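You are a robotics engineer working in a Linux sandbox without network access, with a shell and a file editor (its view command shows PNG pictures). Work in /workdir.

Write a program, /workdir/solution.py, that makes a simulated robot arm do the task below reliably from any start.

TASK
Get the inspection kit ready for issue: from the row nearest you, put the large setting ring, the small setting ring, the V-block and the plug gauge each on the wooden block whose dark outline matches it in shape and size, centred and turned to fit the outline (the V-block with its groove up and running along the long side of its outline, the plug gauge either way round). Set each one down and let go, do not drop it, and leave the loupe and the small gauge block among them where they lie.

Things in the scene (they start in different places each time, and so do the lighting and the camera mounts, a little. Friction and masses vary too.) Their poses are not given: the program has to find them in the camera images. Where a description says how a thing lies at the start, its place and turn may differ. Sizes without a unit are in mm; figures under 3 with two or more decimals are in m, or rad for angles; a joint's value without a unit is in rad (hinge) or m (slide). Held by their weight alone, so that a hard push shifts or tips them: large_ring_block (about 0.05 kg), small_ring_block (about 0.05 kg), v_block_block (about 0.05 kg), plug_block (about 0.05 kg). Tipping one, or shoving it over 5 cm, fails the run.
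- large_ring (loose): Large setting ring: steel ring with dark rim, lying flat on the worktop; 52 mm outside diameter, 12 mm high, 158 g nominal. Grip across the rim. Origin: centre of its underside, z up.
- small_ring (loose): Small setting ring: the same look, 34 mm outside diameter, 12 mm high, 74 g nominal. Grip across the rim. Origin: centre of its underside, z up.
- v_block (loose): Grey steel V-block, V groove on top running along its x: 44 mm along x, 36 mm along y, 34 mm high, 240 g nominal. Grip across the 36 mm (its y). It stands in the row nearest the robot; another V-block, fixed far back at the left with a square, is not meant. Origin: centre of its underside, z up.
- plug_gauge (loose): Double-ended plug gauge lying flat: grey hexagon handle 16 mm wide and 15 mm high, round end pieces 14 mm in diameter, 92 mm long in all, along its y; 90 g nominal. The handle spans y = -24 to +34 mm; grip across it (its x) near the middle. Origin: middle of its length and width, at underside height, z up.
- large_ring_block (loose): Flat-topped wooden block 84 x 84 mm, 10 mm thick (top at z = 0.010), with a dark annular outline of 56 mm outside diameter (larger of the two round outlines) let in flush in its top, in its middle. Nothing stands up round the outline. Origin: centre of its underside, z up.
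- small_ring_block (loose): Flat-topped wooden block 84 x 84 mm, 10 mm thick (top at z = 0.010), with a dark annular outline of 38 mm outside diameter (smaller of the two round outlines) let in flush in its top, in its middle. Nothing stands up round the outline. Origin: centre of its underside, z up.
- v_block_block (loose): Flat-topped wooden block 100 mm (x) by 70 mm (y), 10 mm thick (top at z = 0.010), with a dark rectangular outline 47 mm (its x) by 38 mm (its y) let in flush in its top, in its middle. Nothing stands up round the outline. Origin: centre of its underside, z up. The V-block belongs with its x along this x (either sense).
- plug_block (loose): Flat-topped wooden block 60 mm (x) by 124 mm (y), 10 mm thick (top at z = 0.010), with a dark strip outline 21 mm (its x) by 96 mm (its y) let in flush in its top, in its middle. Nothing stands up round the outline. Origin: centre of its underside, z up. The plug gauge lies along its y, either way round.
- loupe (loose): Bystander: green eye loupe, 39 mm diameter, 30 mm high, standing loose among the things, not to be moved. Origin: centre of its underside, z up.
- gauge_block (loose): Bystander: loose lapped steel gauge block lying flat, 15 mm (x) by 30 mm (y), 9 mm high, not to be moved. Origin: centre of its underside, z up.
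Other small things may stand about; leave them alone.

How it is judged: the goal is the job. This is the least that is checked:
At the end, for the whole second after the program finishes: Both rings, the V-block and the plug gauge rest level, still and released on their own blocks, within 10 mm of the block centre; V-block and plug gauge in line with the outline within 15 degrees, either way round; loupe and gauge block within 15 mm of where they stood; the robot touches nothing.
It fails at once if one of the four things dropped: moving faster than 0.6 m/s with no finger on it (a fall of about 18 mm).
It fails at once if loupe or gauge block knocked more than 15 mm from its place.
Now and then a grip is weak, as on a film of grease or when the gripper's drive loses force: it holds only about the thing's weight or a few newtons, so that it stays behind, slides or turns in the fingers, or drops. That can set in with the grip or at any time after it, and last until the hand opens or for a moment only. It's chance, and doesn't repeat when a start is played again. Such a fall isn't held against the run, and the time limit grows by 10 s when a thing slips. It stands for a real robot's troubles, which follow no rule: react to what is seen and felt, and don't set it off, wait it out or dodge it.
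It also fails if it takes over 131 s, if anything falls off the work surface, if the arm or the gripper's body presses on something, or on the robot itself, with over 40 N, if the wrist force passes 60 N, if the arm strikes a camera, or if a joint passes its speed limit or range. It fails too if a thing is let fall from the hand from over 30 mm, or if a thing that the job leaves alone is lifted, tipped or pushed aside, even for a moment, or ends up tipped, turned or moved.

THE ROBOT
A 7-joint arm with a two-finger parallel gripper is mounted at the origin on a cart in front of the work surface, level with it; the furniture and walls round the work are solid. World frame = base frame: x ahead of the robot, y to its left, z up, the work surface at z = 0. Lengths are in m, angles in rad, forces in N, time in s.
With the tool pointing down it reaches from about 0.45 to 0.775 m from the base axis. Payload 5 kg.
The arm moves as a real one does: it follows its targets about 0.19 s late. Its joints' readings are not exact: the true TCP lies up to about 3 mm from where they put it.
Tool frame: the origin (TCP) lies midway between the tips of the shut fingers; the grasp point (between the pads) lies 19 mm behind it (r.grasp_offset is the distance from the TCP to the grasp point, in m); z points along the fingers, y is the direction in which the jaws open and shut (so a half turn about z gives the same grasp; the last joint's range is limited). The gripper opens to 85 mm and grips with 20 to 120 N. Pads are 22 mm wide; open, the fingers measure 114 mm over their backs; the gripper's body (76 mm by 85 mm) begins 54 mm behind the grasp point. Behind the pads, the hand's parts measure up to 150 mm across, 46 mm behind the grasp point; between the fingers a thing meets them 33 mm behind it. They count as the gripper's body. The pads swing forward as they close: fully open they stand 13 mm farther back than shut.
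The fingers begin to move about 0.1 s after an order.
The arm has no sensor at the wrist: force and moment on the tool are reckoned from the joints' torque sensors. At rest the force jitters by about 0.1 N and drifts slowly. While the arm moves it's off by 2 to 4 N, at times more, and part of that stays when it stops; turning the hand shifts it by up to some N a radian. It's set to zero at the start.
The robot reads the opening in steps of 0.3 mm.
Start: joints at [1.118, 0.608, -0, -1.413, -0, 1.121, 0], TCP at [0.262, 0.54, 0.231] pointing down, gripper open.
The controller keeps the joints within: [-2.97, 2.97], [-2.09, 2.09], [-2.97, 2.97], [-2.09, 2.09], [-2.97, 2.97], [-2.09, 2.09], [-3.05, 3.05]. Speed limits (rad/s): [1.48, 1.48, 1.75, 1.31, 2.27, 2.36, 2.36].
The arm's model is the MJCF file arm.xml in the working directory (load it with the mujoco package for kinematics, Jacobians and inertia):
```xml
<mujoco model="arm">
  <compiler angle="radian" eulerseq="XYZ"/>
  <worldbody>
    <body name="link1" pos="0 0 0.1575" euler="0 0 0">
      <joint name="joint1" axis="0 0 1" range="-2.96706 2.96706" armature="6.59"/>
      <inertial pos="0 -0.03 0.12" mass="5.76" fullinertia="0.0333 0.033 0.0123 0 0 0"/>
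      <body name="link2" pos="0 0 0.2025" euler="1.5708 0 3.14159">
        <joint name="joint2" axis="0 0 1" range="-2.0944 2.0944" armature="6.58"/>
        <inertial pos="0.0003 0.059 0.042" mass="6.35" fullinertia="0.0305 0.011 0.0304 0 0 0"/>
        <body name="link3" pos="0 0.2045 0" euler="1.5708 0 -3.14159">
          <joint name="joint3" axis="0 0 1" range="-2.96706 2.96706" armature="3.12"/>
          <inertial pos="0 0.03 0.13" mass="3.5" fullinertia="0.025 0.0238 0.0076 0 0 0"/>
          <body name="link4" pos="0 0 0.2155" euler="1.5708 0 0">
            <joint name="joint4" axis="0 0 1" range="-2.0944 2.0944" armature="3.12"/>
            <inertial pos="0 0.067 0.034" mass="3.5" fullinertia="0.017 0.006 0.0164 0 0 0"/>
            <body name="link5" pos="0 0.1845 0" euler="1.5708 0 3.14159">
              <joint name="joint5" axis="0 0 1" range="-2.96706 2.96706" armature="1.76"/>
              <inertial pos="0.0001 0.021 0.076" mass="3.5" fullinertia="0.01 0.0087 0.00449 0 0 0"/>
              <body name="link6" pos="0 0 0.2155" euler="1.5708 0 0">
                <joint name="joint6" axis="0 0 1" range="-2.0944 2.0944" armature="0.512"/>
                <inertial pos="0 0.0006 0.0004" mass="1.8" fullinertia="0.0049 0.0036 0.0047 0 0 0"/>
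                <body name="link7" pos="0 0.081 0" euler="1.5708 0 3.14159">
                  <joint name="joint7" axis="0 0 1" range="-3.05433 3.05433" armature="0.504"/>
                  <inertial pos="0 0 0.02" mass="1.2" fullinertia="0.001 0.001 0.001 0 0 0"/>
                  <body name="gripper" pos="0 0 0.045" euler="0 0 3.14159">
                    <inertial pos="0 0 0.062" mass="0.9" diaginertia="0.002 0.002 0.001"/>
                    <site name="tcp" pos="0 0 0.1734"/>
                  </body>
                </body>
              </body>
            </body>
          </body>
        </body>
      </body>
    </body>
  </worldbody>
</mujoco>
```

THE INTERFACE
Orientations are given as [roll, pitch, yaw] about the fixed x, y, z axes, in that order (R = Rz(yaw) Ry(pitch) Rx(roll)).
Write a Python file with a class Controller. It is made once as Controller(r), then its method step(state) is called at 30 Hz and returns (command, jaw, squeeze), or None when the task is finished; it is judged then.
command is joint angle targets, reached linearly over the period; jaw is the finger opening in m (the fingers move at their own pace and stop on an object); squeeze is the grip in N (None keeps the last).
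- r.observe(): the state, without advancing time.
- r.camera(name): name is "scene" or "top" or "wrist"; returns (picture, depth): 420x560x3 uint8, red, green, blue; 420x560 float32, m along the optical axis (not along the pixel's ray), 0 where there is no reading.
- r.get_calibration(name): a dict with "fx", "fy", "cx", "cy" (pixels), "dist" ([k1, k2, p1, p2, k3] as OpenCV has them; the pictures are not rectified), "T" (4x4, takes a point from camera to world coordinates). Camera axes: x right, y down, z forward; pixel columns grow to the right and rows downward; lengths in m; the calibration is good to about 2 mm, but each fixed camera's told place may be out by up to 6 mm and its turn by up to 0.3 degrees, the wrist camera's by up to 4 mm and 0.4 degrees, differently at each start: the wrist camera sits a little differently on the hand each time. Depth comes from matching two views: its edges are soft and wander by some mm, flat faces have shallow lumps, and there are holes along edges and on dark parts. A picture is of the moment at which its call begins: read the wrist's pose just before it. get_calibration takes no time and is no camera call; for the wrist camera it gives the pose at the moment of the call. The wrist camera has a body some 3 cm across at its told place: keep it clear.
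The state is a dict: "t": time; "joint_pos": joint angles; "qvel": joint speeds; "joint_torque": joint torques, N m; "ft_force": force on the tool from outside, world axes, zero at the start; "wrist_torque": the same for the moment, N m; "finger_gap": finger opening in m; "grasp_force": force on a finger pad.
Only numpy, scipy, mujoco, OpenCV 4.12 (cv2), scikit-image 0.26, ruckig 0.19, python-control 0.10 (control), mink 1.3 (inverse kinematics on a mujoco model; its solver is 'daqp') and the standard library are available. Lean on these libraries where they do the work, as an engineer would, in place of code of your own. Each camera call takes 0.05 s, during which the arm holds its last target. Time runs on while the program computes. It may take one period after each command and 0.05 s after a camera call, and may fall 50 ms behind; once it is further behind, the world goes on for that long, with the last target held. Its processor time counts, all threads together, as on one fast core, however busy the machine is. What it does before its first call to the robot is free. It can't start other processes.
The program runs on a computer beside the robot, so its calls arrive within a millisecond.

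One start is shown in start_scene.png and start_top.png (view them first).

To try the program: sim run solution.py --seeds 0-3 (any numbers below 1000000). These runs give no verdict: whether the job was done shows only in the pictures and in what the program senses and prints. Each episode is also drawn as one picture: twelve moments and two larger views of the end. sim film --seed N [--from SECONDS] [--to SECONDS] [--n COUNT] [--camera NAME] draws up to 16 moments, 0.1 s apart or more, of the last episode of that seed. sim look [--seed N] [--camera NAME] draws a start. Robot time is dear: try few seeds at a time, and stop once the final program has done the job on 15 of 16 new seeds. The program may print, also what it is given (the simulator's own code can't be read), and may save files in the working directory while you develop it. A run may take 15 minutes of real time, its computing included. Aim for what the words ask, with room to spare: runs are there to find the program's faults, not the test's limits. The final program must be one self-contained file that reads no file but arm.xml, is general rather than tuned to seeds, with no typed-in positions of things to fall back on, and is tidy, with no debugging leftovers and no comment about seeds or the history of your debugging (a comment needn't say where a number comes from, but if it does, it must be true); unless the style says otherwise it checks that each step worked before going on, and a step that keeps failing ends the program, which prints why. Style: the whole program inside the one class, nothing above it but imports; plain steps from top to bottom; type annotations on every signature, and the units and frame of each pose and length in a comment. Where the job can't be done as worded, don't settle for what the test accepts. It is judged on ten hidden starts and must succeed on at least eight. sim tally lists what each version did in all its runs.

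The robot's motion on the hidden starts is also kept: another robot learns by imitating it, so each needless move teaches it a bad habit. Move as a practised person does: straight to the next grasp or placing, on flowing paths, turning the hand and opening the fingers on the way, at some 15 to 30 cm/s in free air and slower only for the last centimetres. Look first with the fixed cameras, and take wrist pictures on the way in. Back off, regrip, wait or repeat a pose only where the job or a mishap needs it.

View /workdir/start_scene.png

View /workdir/start_top.png

```bash
cd /workdir; ls -la; sim --help; sim run --help; sim film --help; sim look --help; nproc; python -V
```

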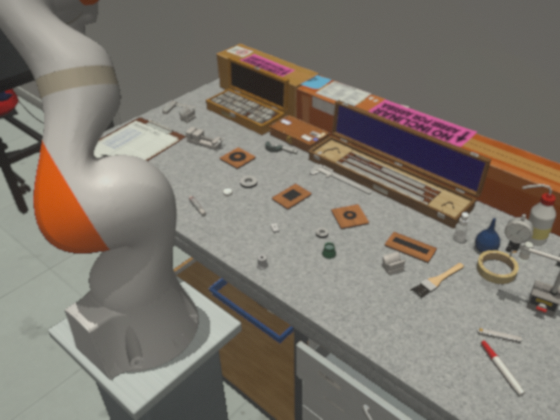

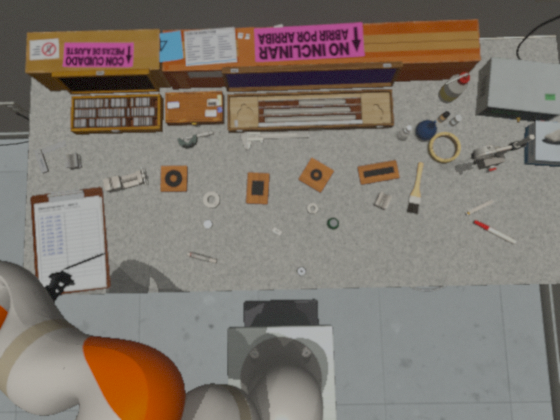

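```text
total 620
drwxr-xr-x  3 agent agent   4096 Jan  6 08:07 .
drwxr-xr-x 23 root  root    4096 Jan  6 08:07 ..
-rw-r--r--  1 agent agent   2247 Jan  1  1970 arm.xml
drwxr-xr-x  2 agent agent   4096 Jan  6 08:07 pics
-rw-r--r--  1 agent agent 294005 Jan  1  1970 start_scene.png
-rw-r--r--  1 agent agent 321466 Jan  1  1970 start_top.png
usage: sim [-h] {run,look,film,tally} ...

positional arguments:
  {run,look,film,tally}

options:
  -h, --help            show this help message and exit
usage: sim run [-h] [--seeds SEEDS] [--film] program

positional arguments:
  program

options:
  -h, --help     show this help message and exit
  --seeds SEEDS
  --film
usage: sim film [-h] [--seed SEED] [--from START] [--to STOP] [--n N]
                [--camera CAMERA]

options:
  -h, --help       show this help message and exit
  --seed SEED
  --from START
  --to STOP
  --n N
  --camera CAMERA
usage: sim look [-h] [--seed SEED] [--camera CAMERA]

options:
  -h, --help       show this help message and exit
  --seed SEED
  --camera CAMERA
4
Python 3.13.15
```

```bash
cd /workdir; mkdir -p dev; cat > dev/probe.py <<'E'
import numpy as np, pickle, time
class Controller:
    def __init__(s,r):
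        s.r=r
        d={}
        d['state']=r.observe()
        for n in ('top','scene','wrist'):
            d[n]=(r.camera(n),r.get_calibration(n))
        d['top2']=(r.camera('top'),r.get_calibration('top'))
        print(d['state'], r.grasp_offset, [a for a in dir(r) if a[0]!='_'])
        for n in ('top','scene','wrist'): print(n,d[n][1])
        pickle.dump(d,open('/workdir/dev/p_%d.pkl'%(time.time()*1000),'wb'))
    def step(s,st): return None
E
sim run dev/probe.py --seeds 0; ls dev pics; sim look --seed 1 --camera top; sim look --seed 2;  ls pics
```

```text
seed 0: ran (1.5 s)
  peaks (forces smoothed over 0.04 s; joint_speed as a share of its limit): {'wrist_N': 0.03, 'joint_speed': 0.0}
  printed:
    {'t': 0.0, 'joint_pos': array([ 1.11797112e+00,  6.07784015e-01,  5.53840368e-05, -1.41318865e+00,
           -3.08888114e-08,  1.12052511e+00,  5.46473861e-05]), 'qvel': array([-1.61292244e-03, -6.64162109e-04, -1.21652940e-03, -3.11809357e-05,
            6.99502225e-04,  2.10840035e-03,  2.81263069e-04]), 'joint_torque': array([-8.25702102e-03, -5.82746931e+01, -4.96400670e-01,  2.38614689e+01,
           -6.38976273e-01,  7.50466950e-03,  7.58571965e-03]), 'ft_force': array([0., 0., 0.]), 'wrist_torque': array([-0.00213898, -0.00138357, -0.00321736]), 'grasp_force': 0.0, 'finger_gap': 0.08556} 0.0187 ['Unreachable', 'camera', 'get_calibration', 'grasp_offset', 'observe']
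    top {'fx': 437.24200744306245, 'fy': 437.24200744306245, 'cx': 272.71262162517274, 'cy': 212.88917993432634, 'dist': array([0.01711445, 0.        , 0.        , 0.        , 0.        ]), 'T': array([[ 0.00265031, -0.99254505,  0.12184947,  0.33704096],
           [-0.99999465, -0.00286435, -0.00158148,  0.01109076],
           [ 0.00191871, -0.12184463, -0.99254733,  1.34148657],
           [ 0.        ,  0.        ,  0.        ,  1.        ]])}
    scene {'fx': 557.1001670994616, 'fy': 557.1001670994616, 'cx': 291.0658923942046, 'cy': 213.26336615975666, 'dist': array([0.04606585, 0.        , 0.        , 0.        , 0.        ]), 'T': array([[ 0.65370561, -0.48797401,  0.57840327, -0.39871245],
           [-0.75628519, -0.39451583,  0.52190992, -0.80519833],
           [-0.02648923, -0.77861328, -0.62694472,  0.97735701],
           [ 0.        ,  0.        ,  0.        ,  1.        ]])}
    wrist {'fx': 300.0900366605136, 'fy': 300.0900366605136, 'cx': 280.38042691398425, 'cy': 206.98562657871534, 'dist': array([-0.05000261,  0.        ,  0.        ,  0.        ,  0.        ]), 'T': array([[ 8.99181056e-01, -4.15087988e-01, -1.38475237e-01,
             2.78724791e-01],
           [-4.37576639e-01, -8.52723822e-01, -2.85287170e-01,
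             6.22679204e-01],
           [ 3.38143793e-04,  3.17118347e-01, -9.48385913e-01,
             3.74304950e-01],
           [ 0.00000000e+00,  0.00000000e+00,  0.00000000e+00,
             1.00000000e+00]])}
1 run
dev:
p_1799222875788.pkl
probe.py

pics:
picture: /workdir/pics/look_1.png
picture: /workdir/pics/look_2.png
look_1.png
look_2.png
```

```bash
cd /workdir; cat > dev/v.py <<'E'
import pickle,glob,cv2,numpy as np
d=pickle.load(open(sorted(glob.glob('dev/p_*.pkl'))[0],'rb'))
(im,dp),c=d['top']
cv2.imwrite('dev/a.png',cv2.resize(im[120:300,100:460,::-1],None,fx=4,fy=4,interpolation=cv2.INTER_CUBIC))
def pts(dp,c):
    K=np.array([[c['fx'],0,c['cx']],[0,c['fy'],c['cy']],[0,0,1]])
    u,v=np.meshgrid(np.arange(560.),np.arange(420.))
    n=cv2.undistortPoints(np.stack([u,v],-1).reshape(-1,1,2),K,c['dist']).reshape(420,560,2)
    P=np.dstack([n,np.ones((420,560))])*dp[...,None]
    return P@c['T'][:3,:3].T+c['T'][:3,3]
def zc(dp,c):
    z=pts(dp,c)[...,2]; o=cv2.applyColorMap(np.clip((z+.01)/.05*255,0,255).astype('u1'),cv2.COLORMAP_TURBO); o[dp==0]=0; return o
cv2.imwrite('dev/b.png',cv2.resize(zc(dp,c)[120:300,100:460],None,fx=4,fy=4,interpolation=cv2.INTER_NEAREST))
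(im,dp),c=d['wrist']
(im2,dp2),c2=d['scene']
cv2.imwrite('dev/c.png',np.vstack([np.hstack([im[...,::-1],zc(dp,c)]),np.hstack([im2[...,::-1],zc(dp2,c2)])]))
E
python dev/v.py
```

View /workdir/dev/a.png

View /workdir/dev/b.png

View /workdir/dev/c.png

View /workdir/pics/look_1.png

View /workdir/pics/look_2.png

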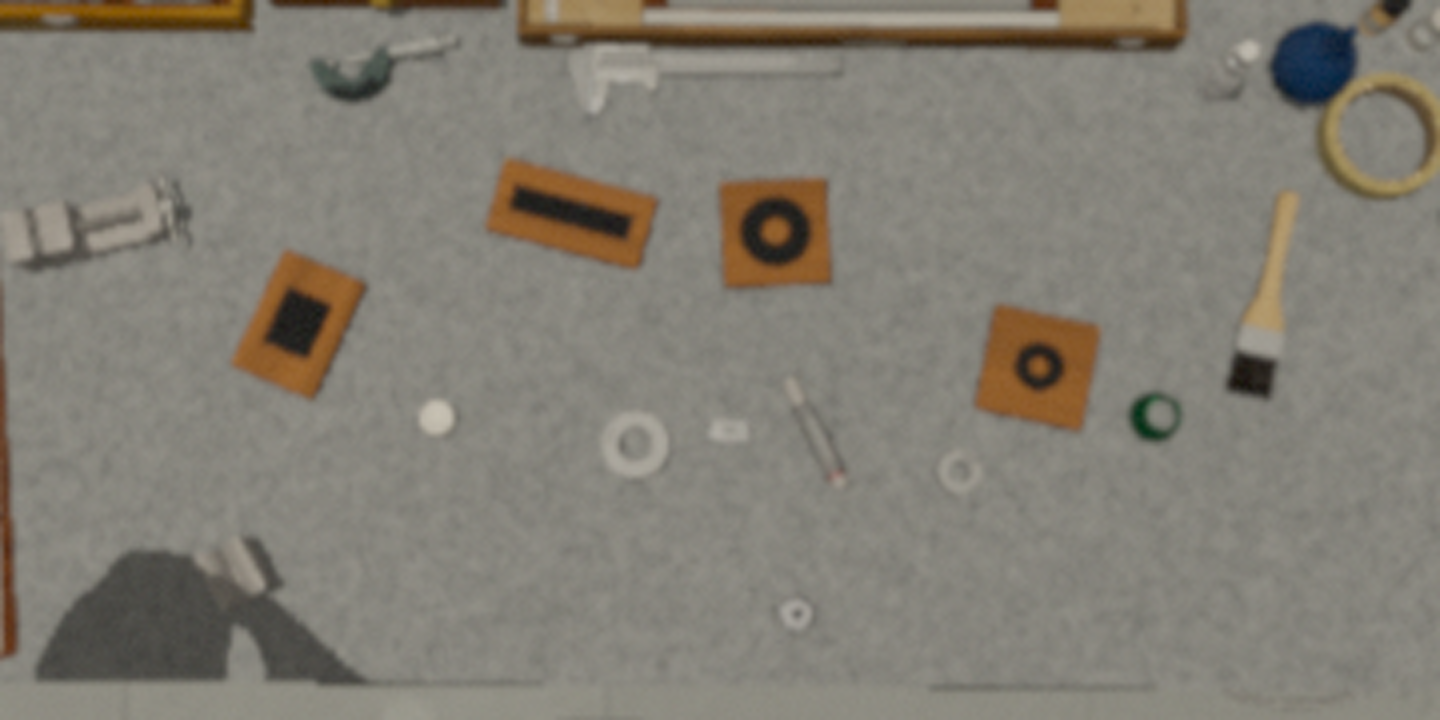

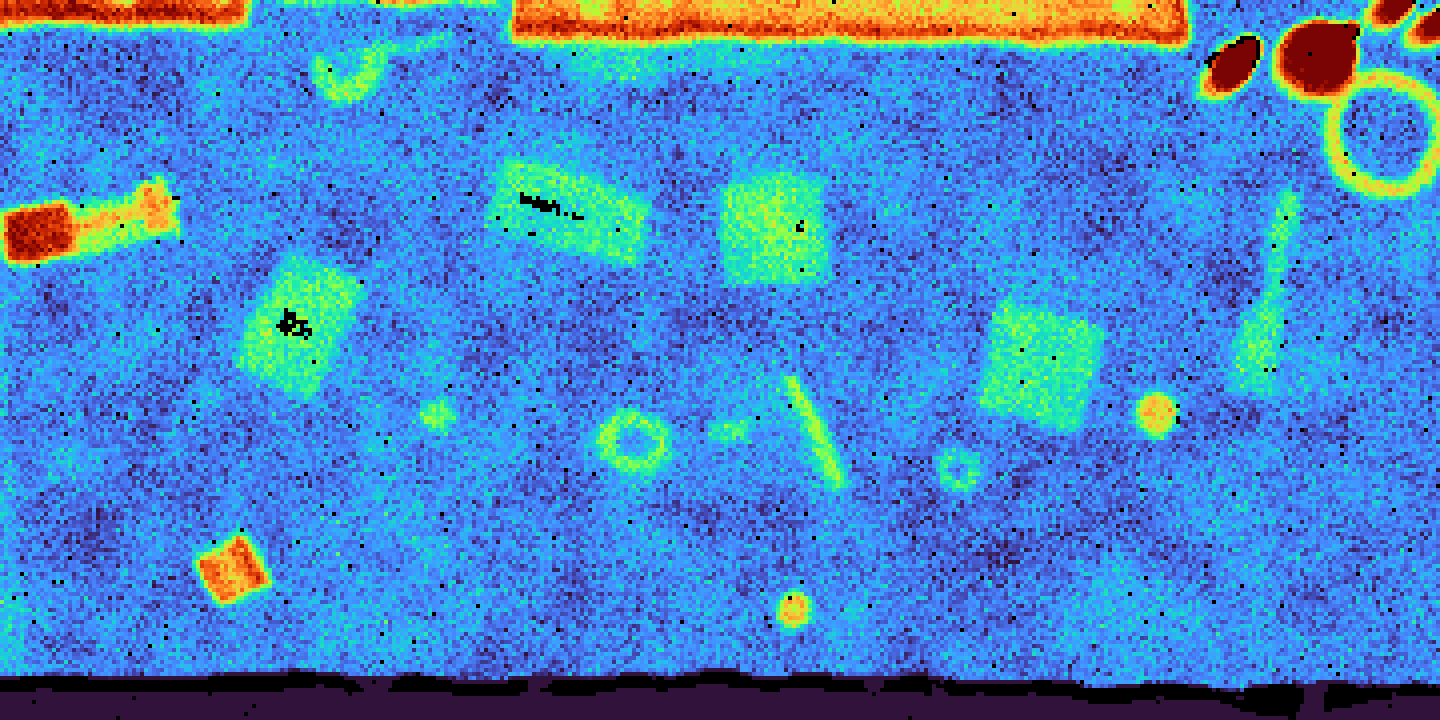

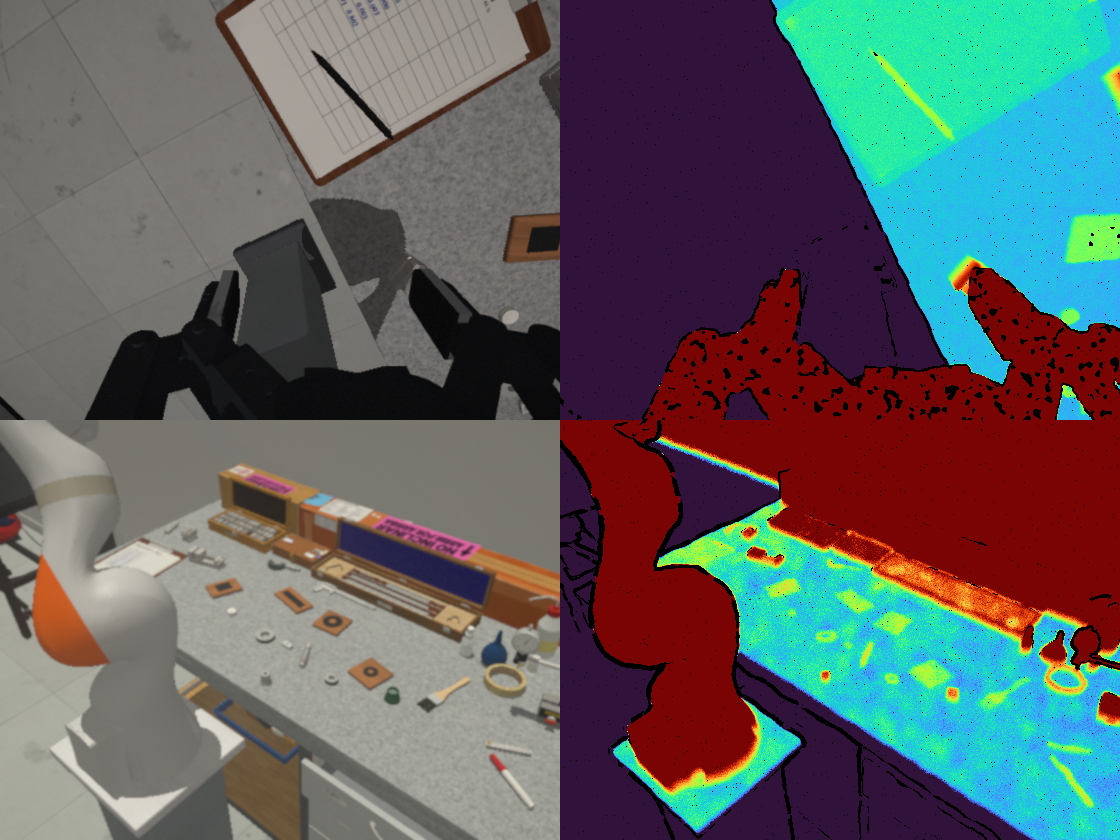

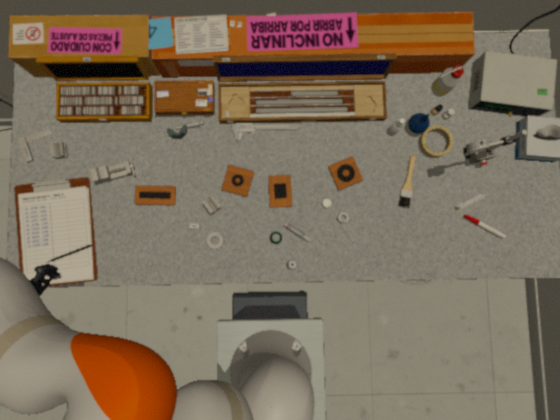

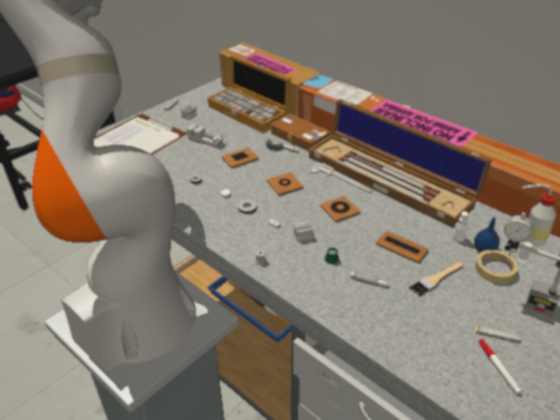

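```bash
cd /workdir; rm dev/p_*; cat > dev/probe.py <<'E'
import numpy as np, pickle, time
class Controller:
    def __init__(s,r):
        d={}
        d['state']=r.observe()
        for n,k in (('top',5),('scene',2),('wrist',1)):
            d[n]=([r.camera(n) for _ in range(k)],r.get_calibration(n))
        pickle.dump(d,open('/workdir/dev/p_%d.pkl'%(time.time()*1000),'wb'))
    def step(s,st): return None
E
sim run dev/probe.py --seeds 1-12 | tail -3
cat > dev/u.py <<'E'
import pickle,glob,cv2,numpy as np
def pts(dp,c):
    K=np.array([[c['fx'],0,c['cx']],[0,c['fy'],c['cy']],[0,0,1]])
    u,v=np.meshgrid(np.arange(560.),np.arange(420.))
    n=cv2.undistortPoints(np.stack([u,v],-1).reshape(-1,1,2),K,c['dist']).reshape(420,560,2)
    P=np.dstack([n,np.ones((420,560))])*dp[...,None]
    return P@c['T'][:3,:3].T+c['T'][:3,3]
def zc(dp,c):
    z=pts(dp,c)[...,2]; o=cv2.applyColorMap(np.clip((z+.01)/.06*255,0,255).astype('u1'),cv2.COLORMAP_TURBO); o[dp==0]=0; return o
E
cat > dev/v.py <<'E'
from u import *
rows=[]
for f in sorted(glob.glob('dev/p_*.pkl')):
    d=pickle.load(open(f,'rb')); fr,c=d['top']
    D=np.array([x[1] for x in fr]); n=(D>0).sum(0); dp=D.sum(0)/np.maximum(n,1)
    im=np.mean([x[0] for x in fr],0).astype('u1')
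    z=pts(dp,c)[...,2]; z1=pts(D[0],c)[...,2]
    s=np.s_[250:275,330:440]
    print(np.median(z[s]),z[s][n[s]==5].std(),z1[s][n[s]==5].std(), c['T'][:3,3])
    rows.append(cv2.resize(np.hstack([im[130:295,100:460,::-1],zc(dp,c)[130:295,100:460]]),None,fx=2,fy=2))
cv2.imwrite('dev/a.png',np.vstack(rows[:4]));cv2.imwrite('dev/b.png',np.vstack(rows[4:8]));cv2.imwrite('dev/c.png',np.vstack(rows[8:]))
E
python dev/v.py
```

View /workdir/dev/a.png

View /workdir/dev/b.png

View /workdir/dev/c.png

```text
seed 12: ran (1.7 s)
  peaks (forces smoothed over 0.04 s; joint_speed as a share of its limit): {'wrist_N': 0.03, 'joint_speed': 0.0}
12 run
-0.004101070379872729 0.0016855450691614226 0.0031123251652906956 [3.36817187e-01 4.00170261e-04 1.33700282e+00]
0.0016148780436168186 0.001682811493077268 0.003040525822868877 [ 0.32308911 -0.0071244   1.36587179]
0.0030442741386350614 0.001608881250956919 0.003129108105710935 [ 0.33833942 -0.00755052  1.36078869]
-0.004427248497784642 0.0016052820581077614 0.0030708590303047505 [ 0.33900726 -0.0013931   1.33360055]
-0.006805901650979496 0.0016736354830938196 0.003098225938951013 [ 3.13426384e-01 -1.20857538e-03  1.36360876e+00]
0.004566643576335738 0.0017691489830938937 0.003222476060933497 [ 0.32120644 -0.01993223  1.3645069 ]
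0.00032997749677365906 0.0016945592961306463 0.0029964989083315053 [0.33813716 0.00932579 1.33372399]
0.0021274816807814734 0.0030235468783100993 0.004093571830490199 [0.31229804 0.00524473 1.3554649 ]
-0.004737564810341932 0.0017607354542683589 0.003150360827831935 [ 0.32603818 -0.00493175  1.36736811]
0.0004614510185462217 0.0016276631888876966 0.0030789158541672445 [ 0.31102775 -0.00599853  1.36085487]
-0.006641634856070722 0.0018549967463872112 0.0030903495129946425 [ 0.31434437 -0.00268643  1.33493371]
-0.004582793769779658 0.0028054770190506484 0.003980276982125045 [ 0.31801623 -0.00894985  1.36655479]
```

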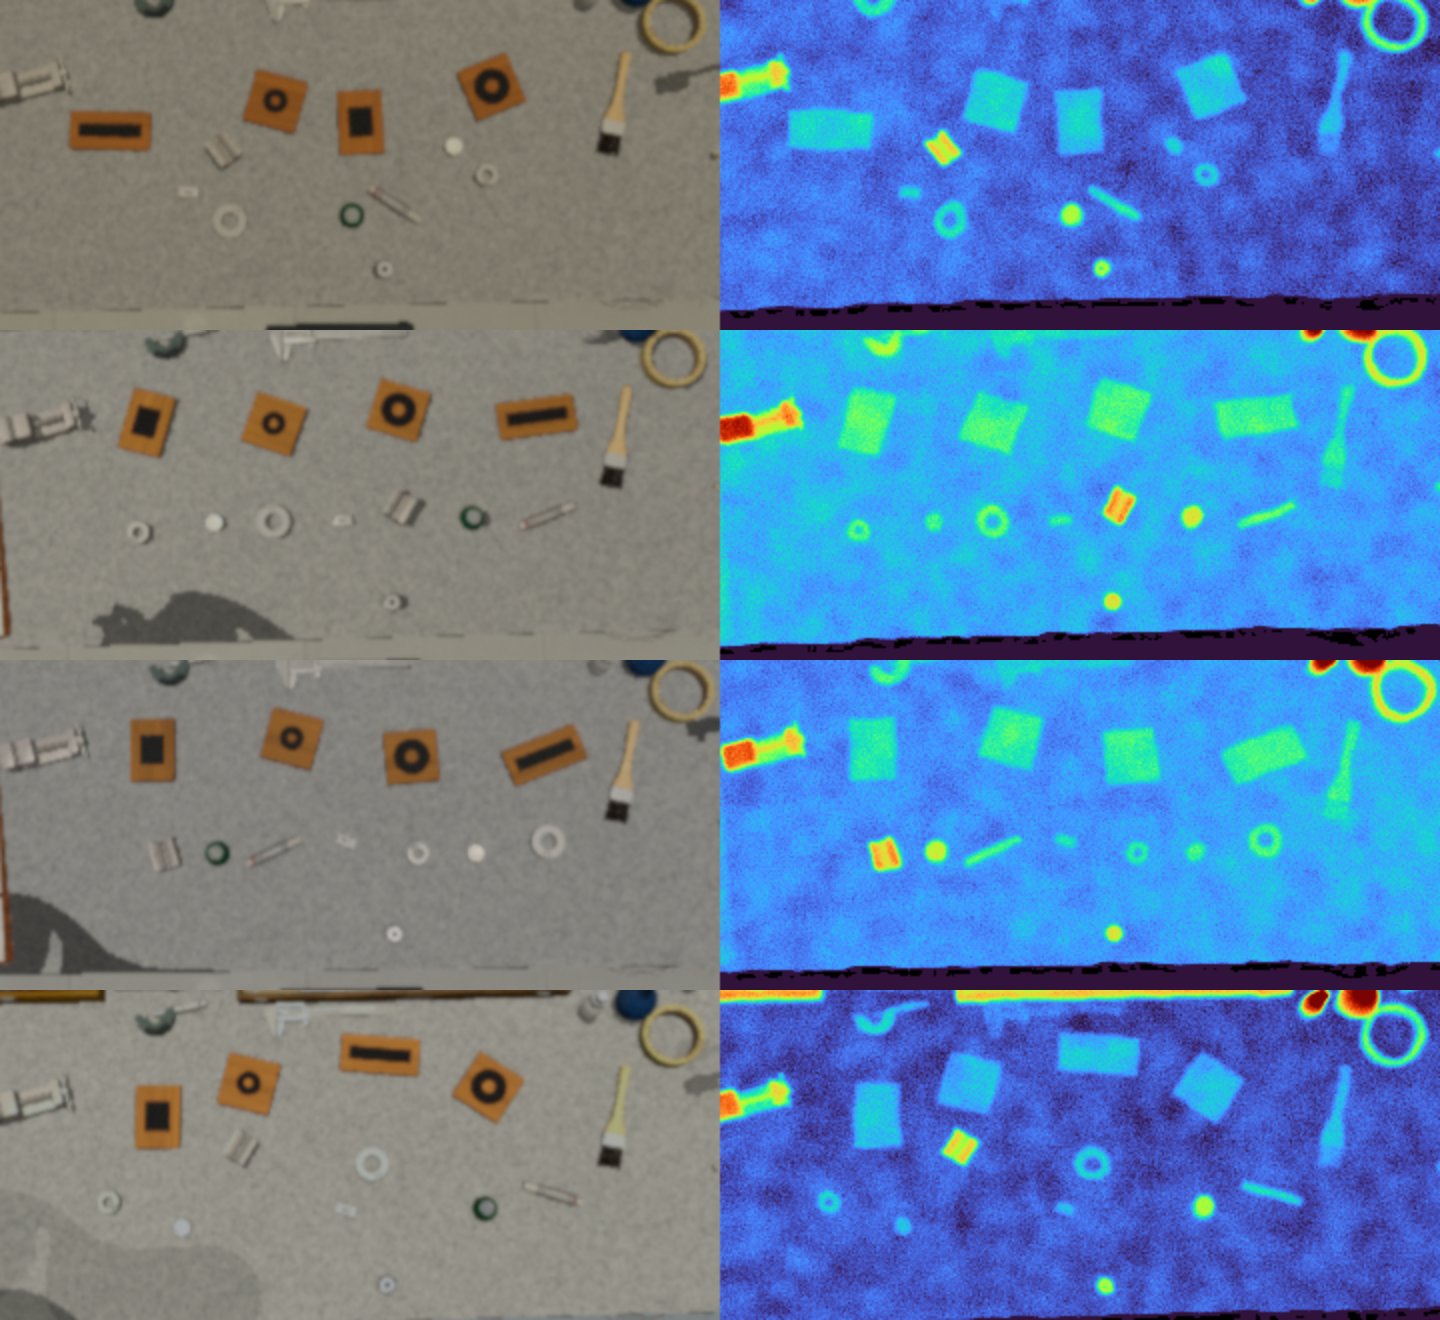

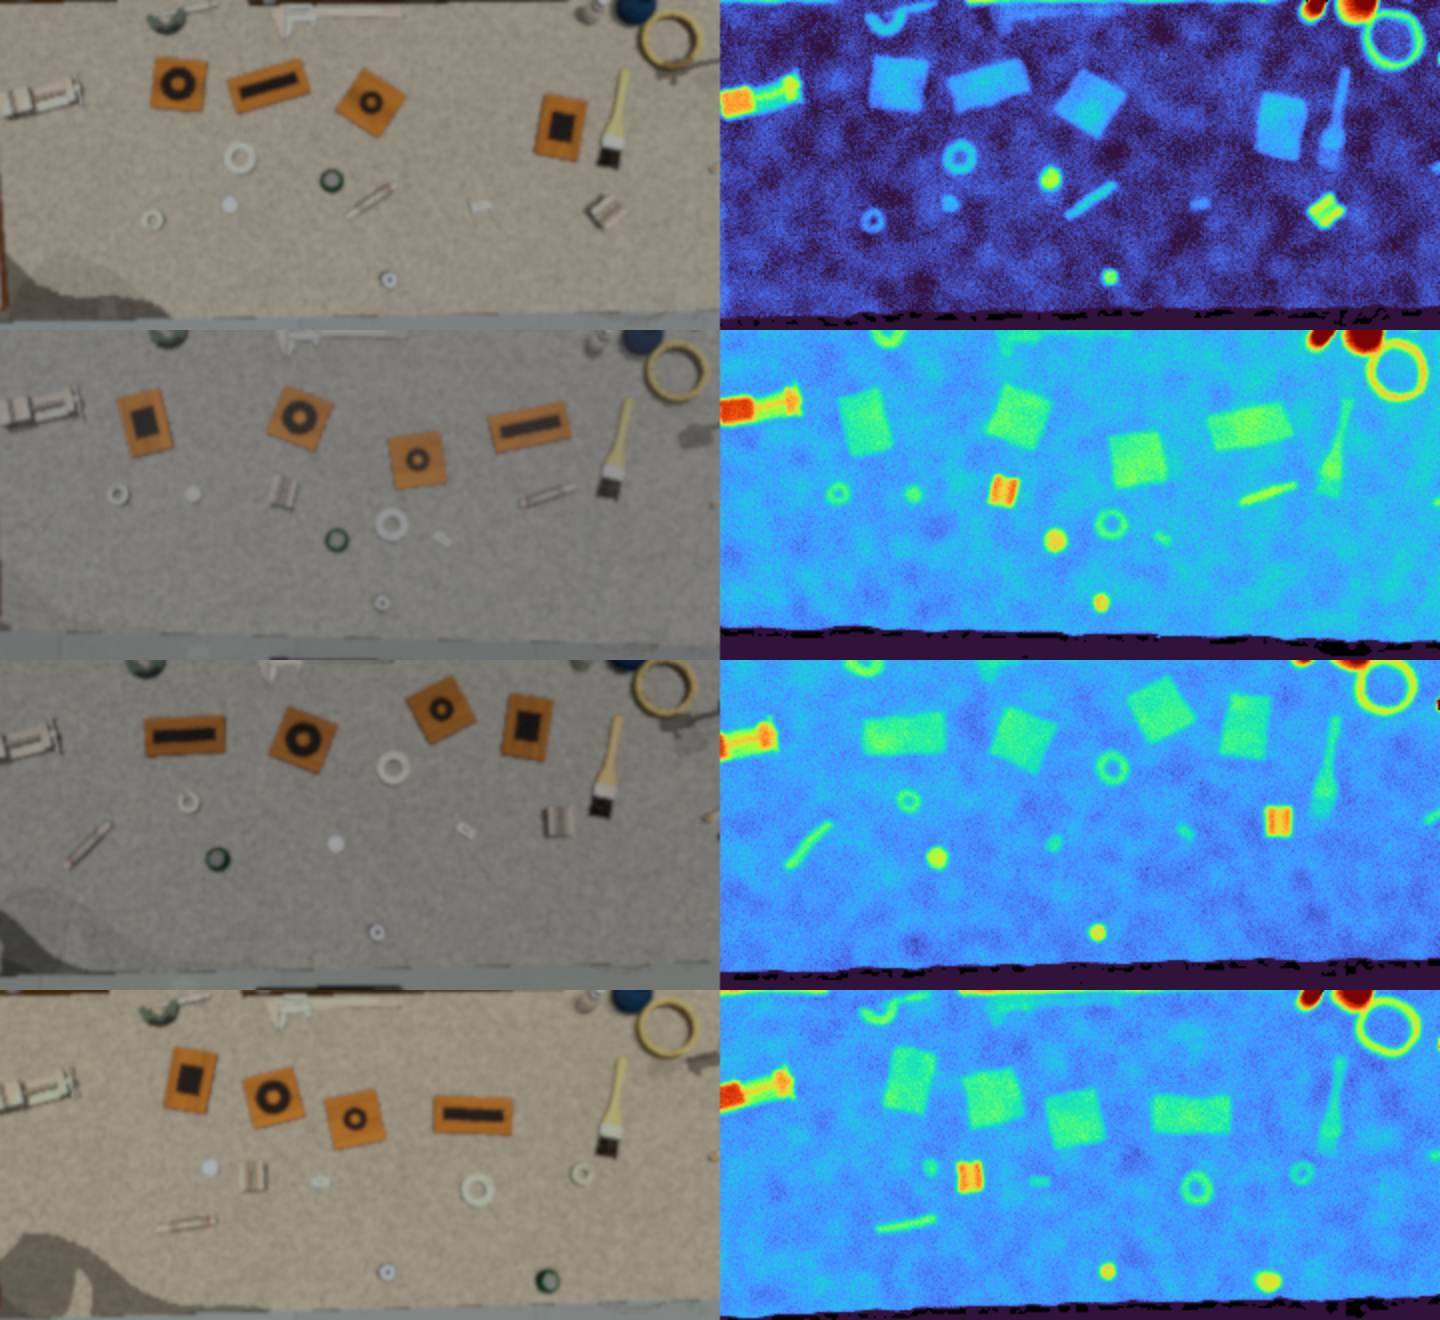

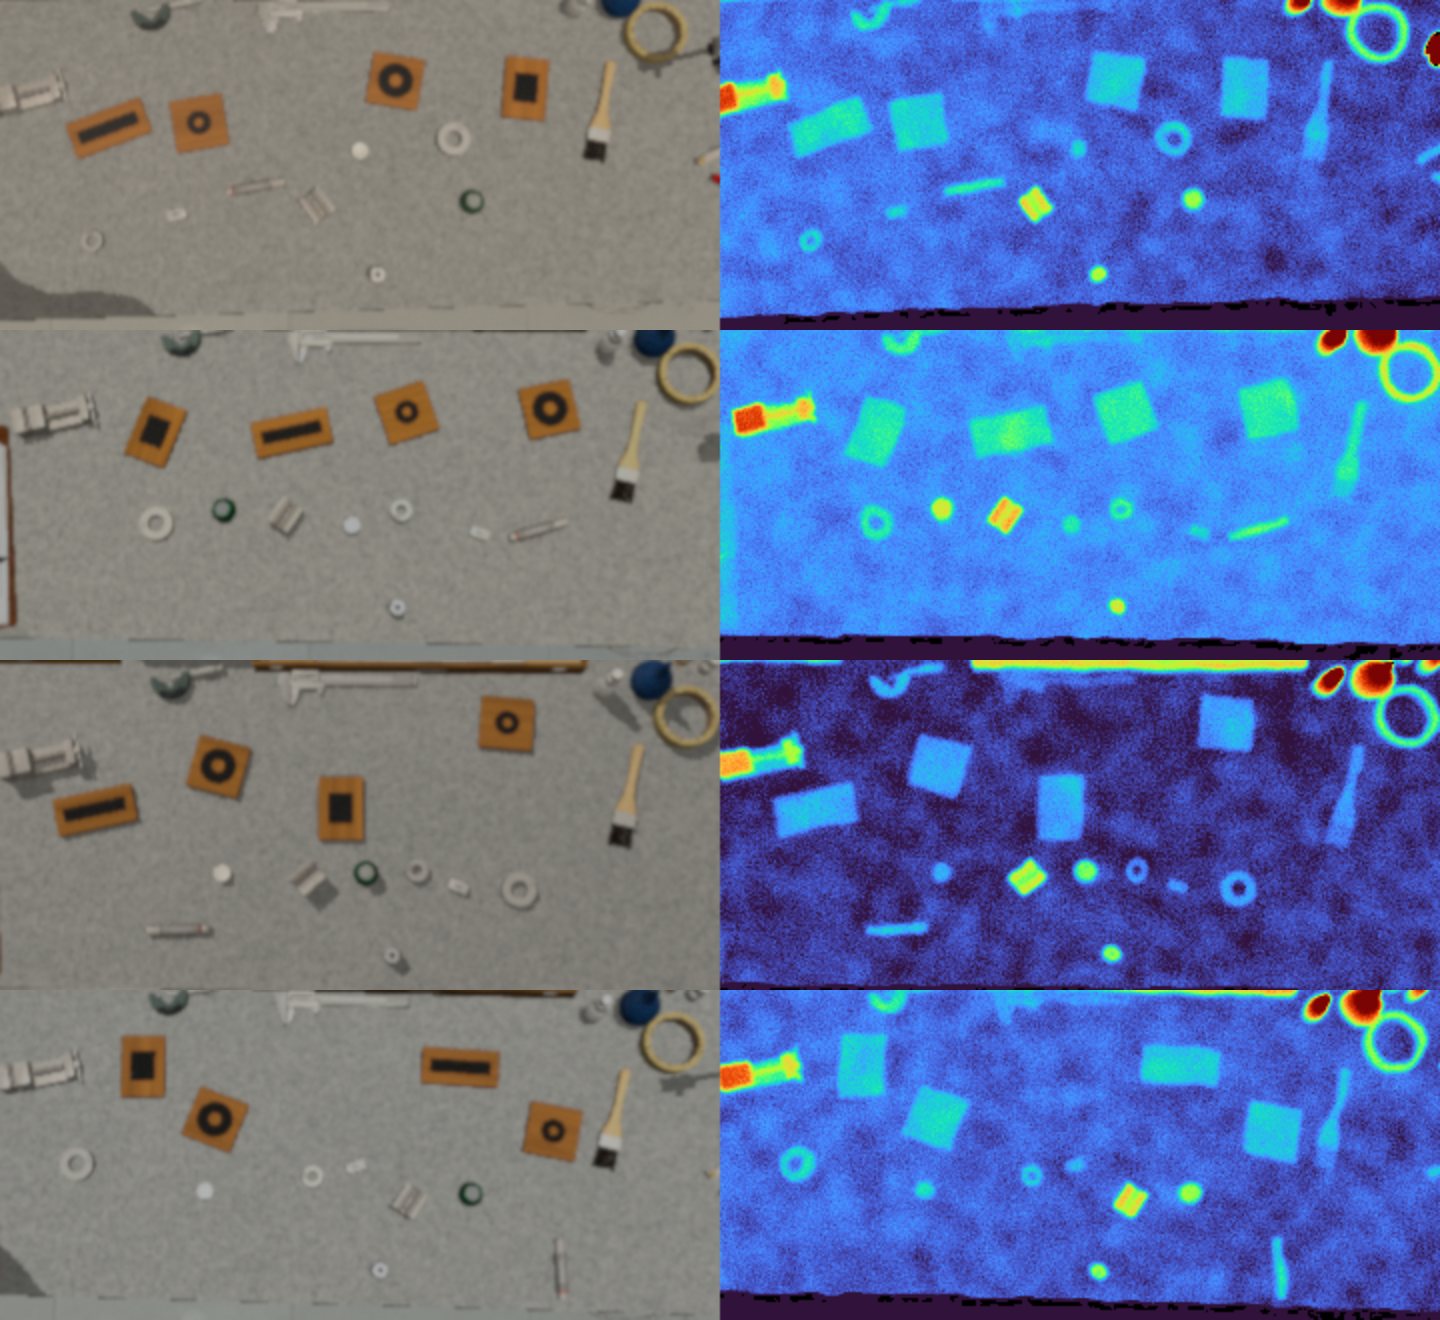

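```bash
cd /workdir; cat > dev/top.py <<'E'
from u import *
import time
G=0.002
X0,Y0,NX,NY=0.38,-0.46,210,460
def box(x,y,a,b): return np.maximum(abs(x)-a/2,abs(y)-b/2)
def ins(d,s): return np.clip(.5-d/(2*s),0,1)
def model(n,x,y,s):
    r=np.hypot(x,y)
    if n=='L': return .012*(ins(r-.026,s)-ins(r-.0125,s)), r-.026
    if n=='S': return .012*(ins(r-.017,s)-ins(r-.008,s)), r-.017
    if n=='V': d=box(x,y,.044,.036); return np.minimum(.034,.022+abs(y))*ins(d,s),d
    if n=='P': d=box(x,y,.092,.014); return .014*ins(d,s),d
def hmap(fr,c):
    D=np.array([x[1] for x in fr]); n=(D>0).sum(0); dp=D.sum(0)/np.maximum(n,1)
    P=pts(dp,c)[n>0]
    i=np.round((P[:,0]-X0)/G).astype(int); j=np.round((P[:,1]-Y0)/G).astype(int)
    k=(i>=0)&(i<NX)&(j>=0)&(j<NY); P=P[k];i=i[k];j=j[k]
    A=np.c_[P[:,:2],np.ones(len(P))]; z=P[:,2]-np.median(P[:,2])
    for t in (.008,.004,.004):
        m=abs(z)<t; z=z-A@np.linalg.lstsq(A[m],z[m],rcond=None)[0]
    S=np.bincount(i*NY+j,z,NX*NY).reshape(NX,NY); W=np.bincount(i*NY+j,None,NX*NY).reshape(NX,NY).astype(float)
    b=lambda a:cv2.GaussianBlur(a,(0,0),.8)
    return (b(S)/np.maximum(b(W),1e-6)).astype('f4')
def find(H,n):
    g=np.arange(-30,31)*G; x,y=np.meshgrid(g,g,indexing='ij'); best=np.full(H.shape,9.);by=np.zeros(H.shape)
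    for a in ([0] if n in 'LS' else np.radians(np.arange(0,180,7.5))):
        T,d=model(n,np.cos(a)*x+np.sin(a)*y,-np.sin(a)*x+np.cos(a)*y,.004)
        M=(d<.01).astype('f4'); N=M.sum(); T=((T-(T*M).sum()/N)*M).astype('f4')
        f=lambda a,k:cv2.filter2D(a,-1,k)
        s=(f(H*H,M)-f(H,M)**2/N-2*f(H,T))/(T*T).sum()+1
        by[s<best]=a; best=np.minimum(best,s)
    o=[]
    for _ in range(2):
        i,j=np.unravel_index(best.argmin(),best.shape); o.append((X0+i*G,Y0+j*G,by[i,j],best[i,j])); best[max(0,i-15):i+15,max(0,j-15):j+15]=9
    return o
if __name__=='__main__':
  np.set_printoptions(precision=3,suppress=True)
  for f in sorted(glob.glob('dev/p_*.pkl')):
    d=pickle.load(open(f,'rb')); t=time.process_time(); H=hmap(*d['top'])
    for n in 'LSVP': o=find(H,n); print(n,np.array(o[0]),'%.2f'%o[1][3],end=' ')
    print(time.process_time()-t)
E
python dev/top.py
```

```text
L [0.53  0.314 0.    0.73 ] 0.74 S [ 0.452 -0.222  0.     0.133] 0.63 V [0.498 0.178 0.654 0.07 ] 0.41 P [ 0.41  -0.08   1.047  0.235] 0.40 0.6669490410000001
L [0.45  0.112 0.    0.142] 0.76 S [0.442 0.322 0.    0.208] 0.63 V [ 0.466 -0.084  2.618  0.102] 0.41 P [ 0.446 -0.314  1.833  0.134] 0.56 0.600472932
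L [ 0.456 -0.312  0.     0.109] 0.80 S [ 0.44  -0.114  0.     0.138] 0.70 V [0.44  0.276 0.262 0.111] 0.42 P [0.444 0.112 1.963 0.101] 0.52 0.6207882280000001
L [ 0.492 -0.052  0.     0.106] 0.77 S [0.448 0.35  0.    0.199] 0.76 V [0.524 0.148 2.618 0.103] 0.39 P [ 0.44  -0.322  1.309  0.132] 0.49 0.6157286040000001
L [0.508 0.16  0.    0.115] 0.80 S [0.412 0.296 0.    0.167] 0.60 V [ 0.414 -0.408  2.225  0.088] 0.39 P [ 0.438 -0.044  2.225  0.146] 0.47 0.619906957
L [ 0.438 -0.084  0.     0.118] 0.78 S [0.476 0.342 0.    0.171] 0.68 V [0.484 0.084 3.011 0.101] 0.38 P [ 0.49  -0.326  1.963  0.146] 0.60 0.6205127070000005
L [ 0.566 -0.1    0.     0.091] 0.75 S [0.52  0.212 0.    0.152] 0.73 V [ 0.48  -0.35   0.     0.095] 0.39 P [0.456 0.362 2.356 0.175] 0.41 0.6047933560000001
L [ 0.438 -0.216  0.     0.128] 0.76 S [ 0.458 -0.38   0.     0.168] 0.57 V [0.466 0.134 0.131 0.081] 0.40 P [0.396 0.234 1.702 0.141] 0.56 0.6148286430000001
L [ 0.524 -0.196  0.     0.186] 0.75 S [0.38  0.374 0.    0.142] 0.62 V [0.426 0.026 0.654 0.063] 0.44 P [0.456 0.12  1.702 0.107] 0.45 0.609482099
L [0.45  0.308 0.    0.164] 0.72 S [ 0.474 -0.074  0.     0.165] 0.68 V [0.462 0.106 2.618 0.076] 0.41 P [ 0.446 -0.288  1.833  0.121] 0.45 0.6098945790000005
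L [ 0.41  -0.264  0.     0.14 ] 0.75 S [ 0.436 -0.11   0.     0.181] 0.62 V [0.422 0.056 2.225 0.081] 0.40 P [ 0.59  -0.446  2.88   0.559] 0.57 0.5844176990000003
L [0.468 0.412 0.    0.165] 0.76 S [0.458 0.044 0.    0.181] 0.67 V [ 0.422 -0.11   2.618  0.057] 0.39 P [ 0.6   -0.442  2.88   0.515] 0.56 0.5705792190000007
```

```bash
cd /workdir; sed -i 's/X0,Y0,NX,NY=.*/X0,Y0,NX,NY=0.33,-0.50,220,500/' dev/top.py; cat > dev/proto.py <<'E'
import numpy as np, pickle, time, cv2, mujoco, mink
from ruckig import Ruckig, InputParameter, OutputParameter, Synchronization, Result
from scipy.spatial.transform import Rotation as Rot
E
sed -n '2,11p' dev/u.py | sed '/def zc/,$d' >> dev/proto.py; sed -n '3,/^if __name/p' dev/top.py | sed '$d' >> dev/proto.py; cat >> dev/proto.py <<'E'
def blocks(fr,c):
    im=np.mean([x[0] for x in fr],0).astype('u1')
    x,y=np.meshgrid(X0+G*np.arange(NX),Y0+G*np.arange(NY),indexing='ij')
    P=(np.dstack([x,y,0*x+.01])-c['T'][:3,3])@c['T'][:3,:3]; n=P[...,:2]/P[...,2:]; n*=1+c['dist'][0]*(n**2).sum(-1,keepdims=True)
    o=cv2.remap(im,(n[...,0]*c['fx']+c['cx']).astype('f4'),(n[...,1]*c['fy']+c['cy']).astype('f4'),1).astype(float)
    m=((o[...,0]-o[...,2])/(o[...,0]+1)>.45).astype('u1'); out={}
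    for k in cv2.findContours(m,cv2.RETR_EXTERNAL,1)[0]:
        (j,i),(a,b),t=cv2.minAreaRect(k); t=np.radians(t)
        if not 1300<a*b<2300 or cv2.contourArea(k)<.85*a*b: continue
        yaw=np.pi/2-t if a>b else -t; L=max(a,b)*G
        f=cv2.fillPoly(m*0,[k],1); dark=(f>m).sum()
        out['P' if L>.112 else 'V' if L>.093 else 'L' if dark>300 else 'S']=(X0+i*G,Y0+j*G,yaw)
    return out
class Controller:
    def __init__(s,r):
        s.r=r; s.m=mujoco.MjModel.from_xml_path('arm.xml'); s.cf=mink.Configuration(s.m); s.d=mujoco.MjData(s.m)
        s.task=mink.FrameTask('tcp','site',position_cost=1.,orientation_cost=.05)
        s.post=mink.PostureTask(s.m,cost=np.array([0,0,.01,0,0,0,0])); s.post.set_target(np.zeros(7))
        s.lim=[mink.ConfigurationLimit(s.m,min_distance_from_limits=.025)]
        s.st=r.observe(); s.cf.update(s.st['joint_pos']); p,R=s.fk(s.st['joint_pos']); print(R)
        s.R0=np.diag([-1.,1,-1]) if (R[:2,0]@p[:2])<0 else np.diag([1.,-1,-1]); print(s.R0)
        s.a=(Ruckig(3,1/30),InputParameter(3),OutputParameter(3)); s.b=(Ruckig(1,1/30),InputParameter(1),OutputParameter(1))
        i=s.a[1]; i.current_position=i.target_position=[p[0],p[1],s.st['joint_pos'][0]]; i.max_velocity=[.25,.25,1.5]; i.max_acceleration=[.7,.7,4]; i.max_jerk=[4,4,20]; i.synchronization=Synchronization.Phase
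        i=s.b[1]; i.current_position=i.target_position=[p[2]]; i.max_velocity=[.18]; i.max_acceleration=[.7]; i.max_jerk=[4]
        s.jaw=.085; s.log=[]; s.pics=[]; s.g=s.run(); s.tag=''
    def fk(s,q):
        s.d.qpos[:]=q; mujoco.mj_kinematics(s.m,s.d); return s.d.site_xpos[0].copy(),s.d.site_xmat[0].reshape(3,3).copy()
    def step(s,st):
        s.st=st
        if next(s.g,0)==0:
            pickle.dump((s.log,s.pics),open('/workdir/dev/w_%d.pkl'%(time.time()*1000),'wb')); return None
        s.done=True
        for o,i,u in (s.a,s.b):
            s.done&=o.update(i,u)==Result.Finished; u.pass_to_input(i)
        x,y,yaw=s.a[1].current_position; z=s.b[1].current_position[0]
        s.task.set_target(mink.SE3.from_rotation_and_translation(mink.SO3.from_matrix(Rot.from_euler('z',yaw).as_matrix()@s.R0),np.array([x,y,z])))
        for _ in range(3): s.cf.integrate_inplace(mink.solve_ik(s.cf,[s.task,s.post],1.,'daqp',1e-8,limits=s.lim),1.)
        s.log.append(dict(st,cmd=(x,y,z,yaw),tcp=s.fk(st['joint_pos'])[0],tag=s.tag,q=s.cf.q.copy()))
        return s.cf.q.copy(),s.jaw,40.
    def go(s,f=None,z=None,v=.18,wait=0):
        if f is not None: s.a[1].target_position=list(f)
        if z is not None: s.b[1].target_position=[z]
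        s.b[1].max_velocity=[v]
        yield
        while not s.done: yield
        for _ in range(wait): yield
    def pic(s,tag):
        st=s.r.observe(); c=s.r.get_calibration('wrist'); s.pics.append((tag,s.r.camera('wrist'),c,s.fk(st['joint_pos']),st))
    def run(s):
        fr=[s.r.camera('top') for _ in range(5)]; c=s.r.get_calibration('top'); H=hmap(fr,c); B=blocks(fr,c)
        O={n:find(H,n)[0] for n in 'LSVP'}; print(B,O); s.pics.append(('top',fr,c,B,O))
        near=lambda a,b:b+(a-b+np.pi/2)%np.pi-np.pi/2
        for n in sorted(O,key=lambda n:-O[n][1]):
            x,y,a,_=O[n]; a=near(a,np.arctan2(y,x)); bx,by,b=B[n]; b=near(b,a) if n in 'VP' else a
            s.jaw=dict(L=.085,S=.064,V=.066,P=.046)[n]; zg=dict(L=.001,S=.004,V=.013,P=.004)[n]
            s.tag='go'; s.a[1].target_position=[x,y,a]; s.b[1].target_position=[.1]; s.b[1].max_velocity=[.18]
            while np.hypot(*(s.fk(s.st['joint_pos'])[0][:2]-[x,y]))>.04: yield
            s.pic(n+'_move'); yield from s.go(wait=10); s.pic(n+'_hover')
            yield from s.go(z=.055,wait=10); s.pic(n+'_low')
            s.tag='down'; yield from s.go(z=zg,v=.08,wait=8); s.jaw=0; s.tag='close'; yield from s.go(wait=30); s.pic(n+'_grip')
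            s.tag='lift'; yield from s.go(z=zg+.06,wait=10); s.pic(n+'_held')
            s.tag='carry'; s.a[1].target_position=[bx,by,b]
            while np.hypot(*(s.fk(s.st['joint_pos'])[0][:2]-[bx,by]))>.06: yield
            s.pic(n+'_carry'); yield from s.go(wait=10); s.pic(n+'_over')
            s.tag='lower'; yield from s.go(z=zg+.018,v=.1)
            s.tag='touch'; s.b[1].max_velocity=[.015]; s.b[1].target_position=[zg+.004]
            for _ in range(6): yield
            f0=s.st['ft_force'][2]
            for _ in range(50):
                yield
                if s.st['ft_force'][2]-f0>6: break
            s.tag='stop'; i=s.b[1]; i.current_position=i.target_position=[s.fk(s.st['joint_pos'])[0][2]]; i.current_velocity=[0]; i.current_acceleration=[0]
            yield from s.go(wait=12); s.tag='open'; s.jaw=s.st['finger_gap']+.02; yield from s.go(wait=15)
            s.tag='up'; yield from s.go(z=.07,wait=5); s.pic(n+'_after')
E
sed -i 's/: yield$/: yield 1/; s/^\( *\)yield$/\1yield 1/' dev/proto.py
sim run dev/proto.py --seeds 2; ls pics dev
```

```text
seed 2: stopped at 12.70 s: the program stopped with an error, or used up its computing time (12.7 s, 0.68 s of it while the program computed)
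  peaks (forces smoothed over 0.04 s; joint_speed as a share of its limit): {'wrist_N': 39.02, 'joint_speed': 0.37}
  printed:
    Traceback (most recent call last):
      File "/workdir/dev/proto.py", line 72, in step
        if next(s.g,0)==0:
           ~~~~^^^^^^^
      File "/workdir/dev/proto.py", line 96, in run
        x,y,a,_=O[n]; a=near(a,np.arctan2(y,x)); bx,by,b=B[n]; b=near(b,a) if n in 'VP' else a
                                                         ~^^^
    KeyError: 'L'
    [[ 4.37407040e-01  8.99263632e-01 -2.22232889e-05]
     [ 8.99263630e-01 -4.37407041e-01 -6.15837750e-05]
     [-6.51006722e-05  6.95258129e-06 -9.99999998e-01]]
    [[ 1.  0.  0.]
     [ 0. -1.  0.]
     [ 0.  0. -1.]]
    {'S': (0.6033013916015626, 0.10713702392578128, np.float64(1.2120256510676728)), 'P': (0.6022324829101563, -0.3060783386230469, np.float64(-1.469107515311856)), 'V': (0.6116832885742187, 0.30757586669921877, np.float64(-0.28255493349176375))} {'L': (np.float64(0.45), np.float64(0.11199999999999999), np.float64(0.0), np.float64(0.14185279607772827)), 'S': (np.float64(0.442), np.float64(0.32200000000000006), np.float64(0.0), np.float64(0.2077895998954773)), 'V': (np.float64(0.466), np.float64(-0.08399999999999996), np.float64(2.6179938779914944), np.float64(0.10152983665466309)), 'P': (np.float64(0.446), np.float64(-0.314), np.float64(1.8325957145940461), np.float64(0.13381338119506836))}
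seed 2 drawn, picture: /workdir/pics/film_14_2.png
1 run
dev:
a.png
b.png
c.png
p_1799222953986.pkl
p_1799222954134.pkl
p_1799222954906.pkl
p_1799222956444.pkl
p_1799222965027.pkl
p_1799222965453.pkl
p_1799222967060.pkl
p_1799222968208.pkl
p_1799222975496.pkl
p_1799222976054.pkl
p_1799222976811.pkl
p_1799222978042.pkl
probe.py
proto.py
top.py
u.py
v.py

pics:
film_14_2.png
look_1.png
look_2.png
```

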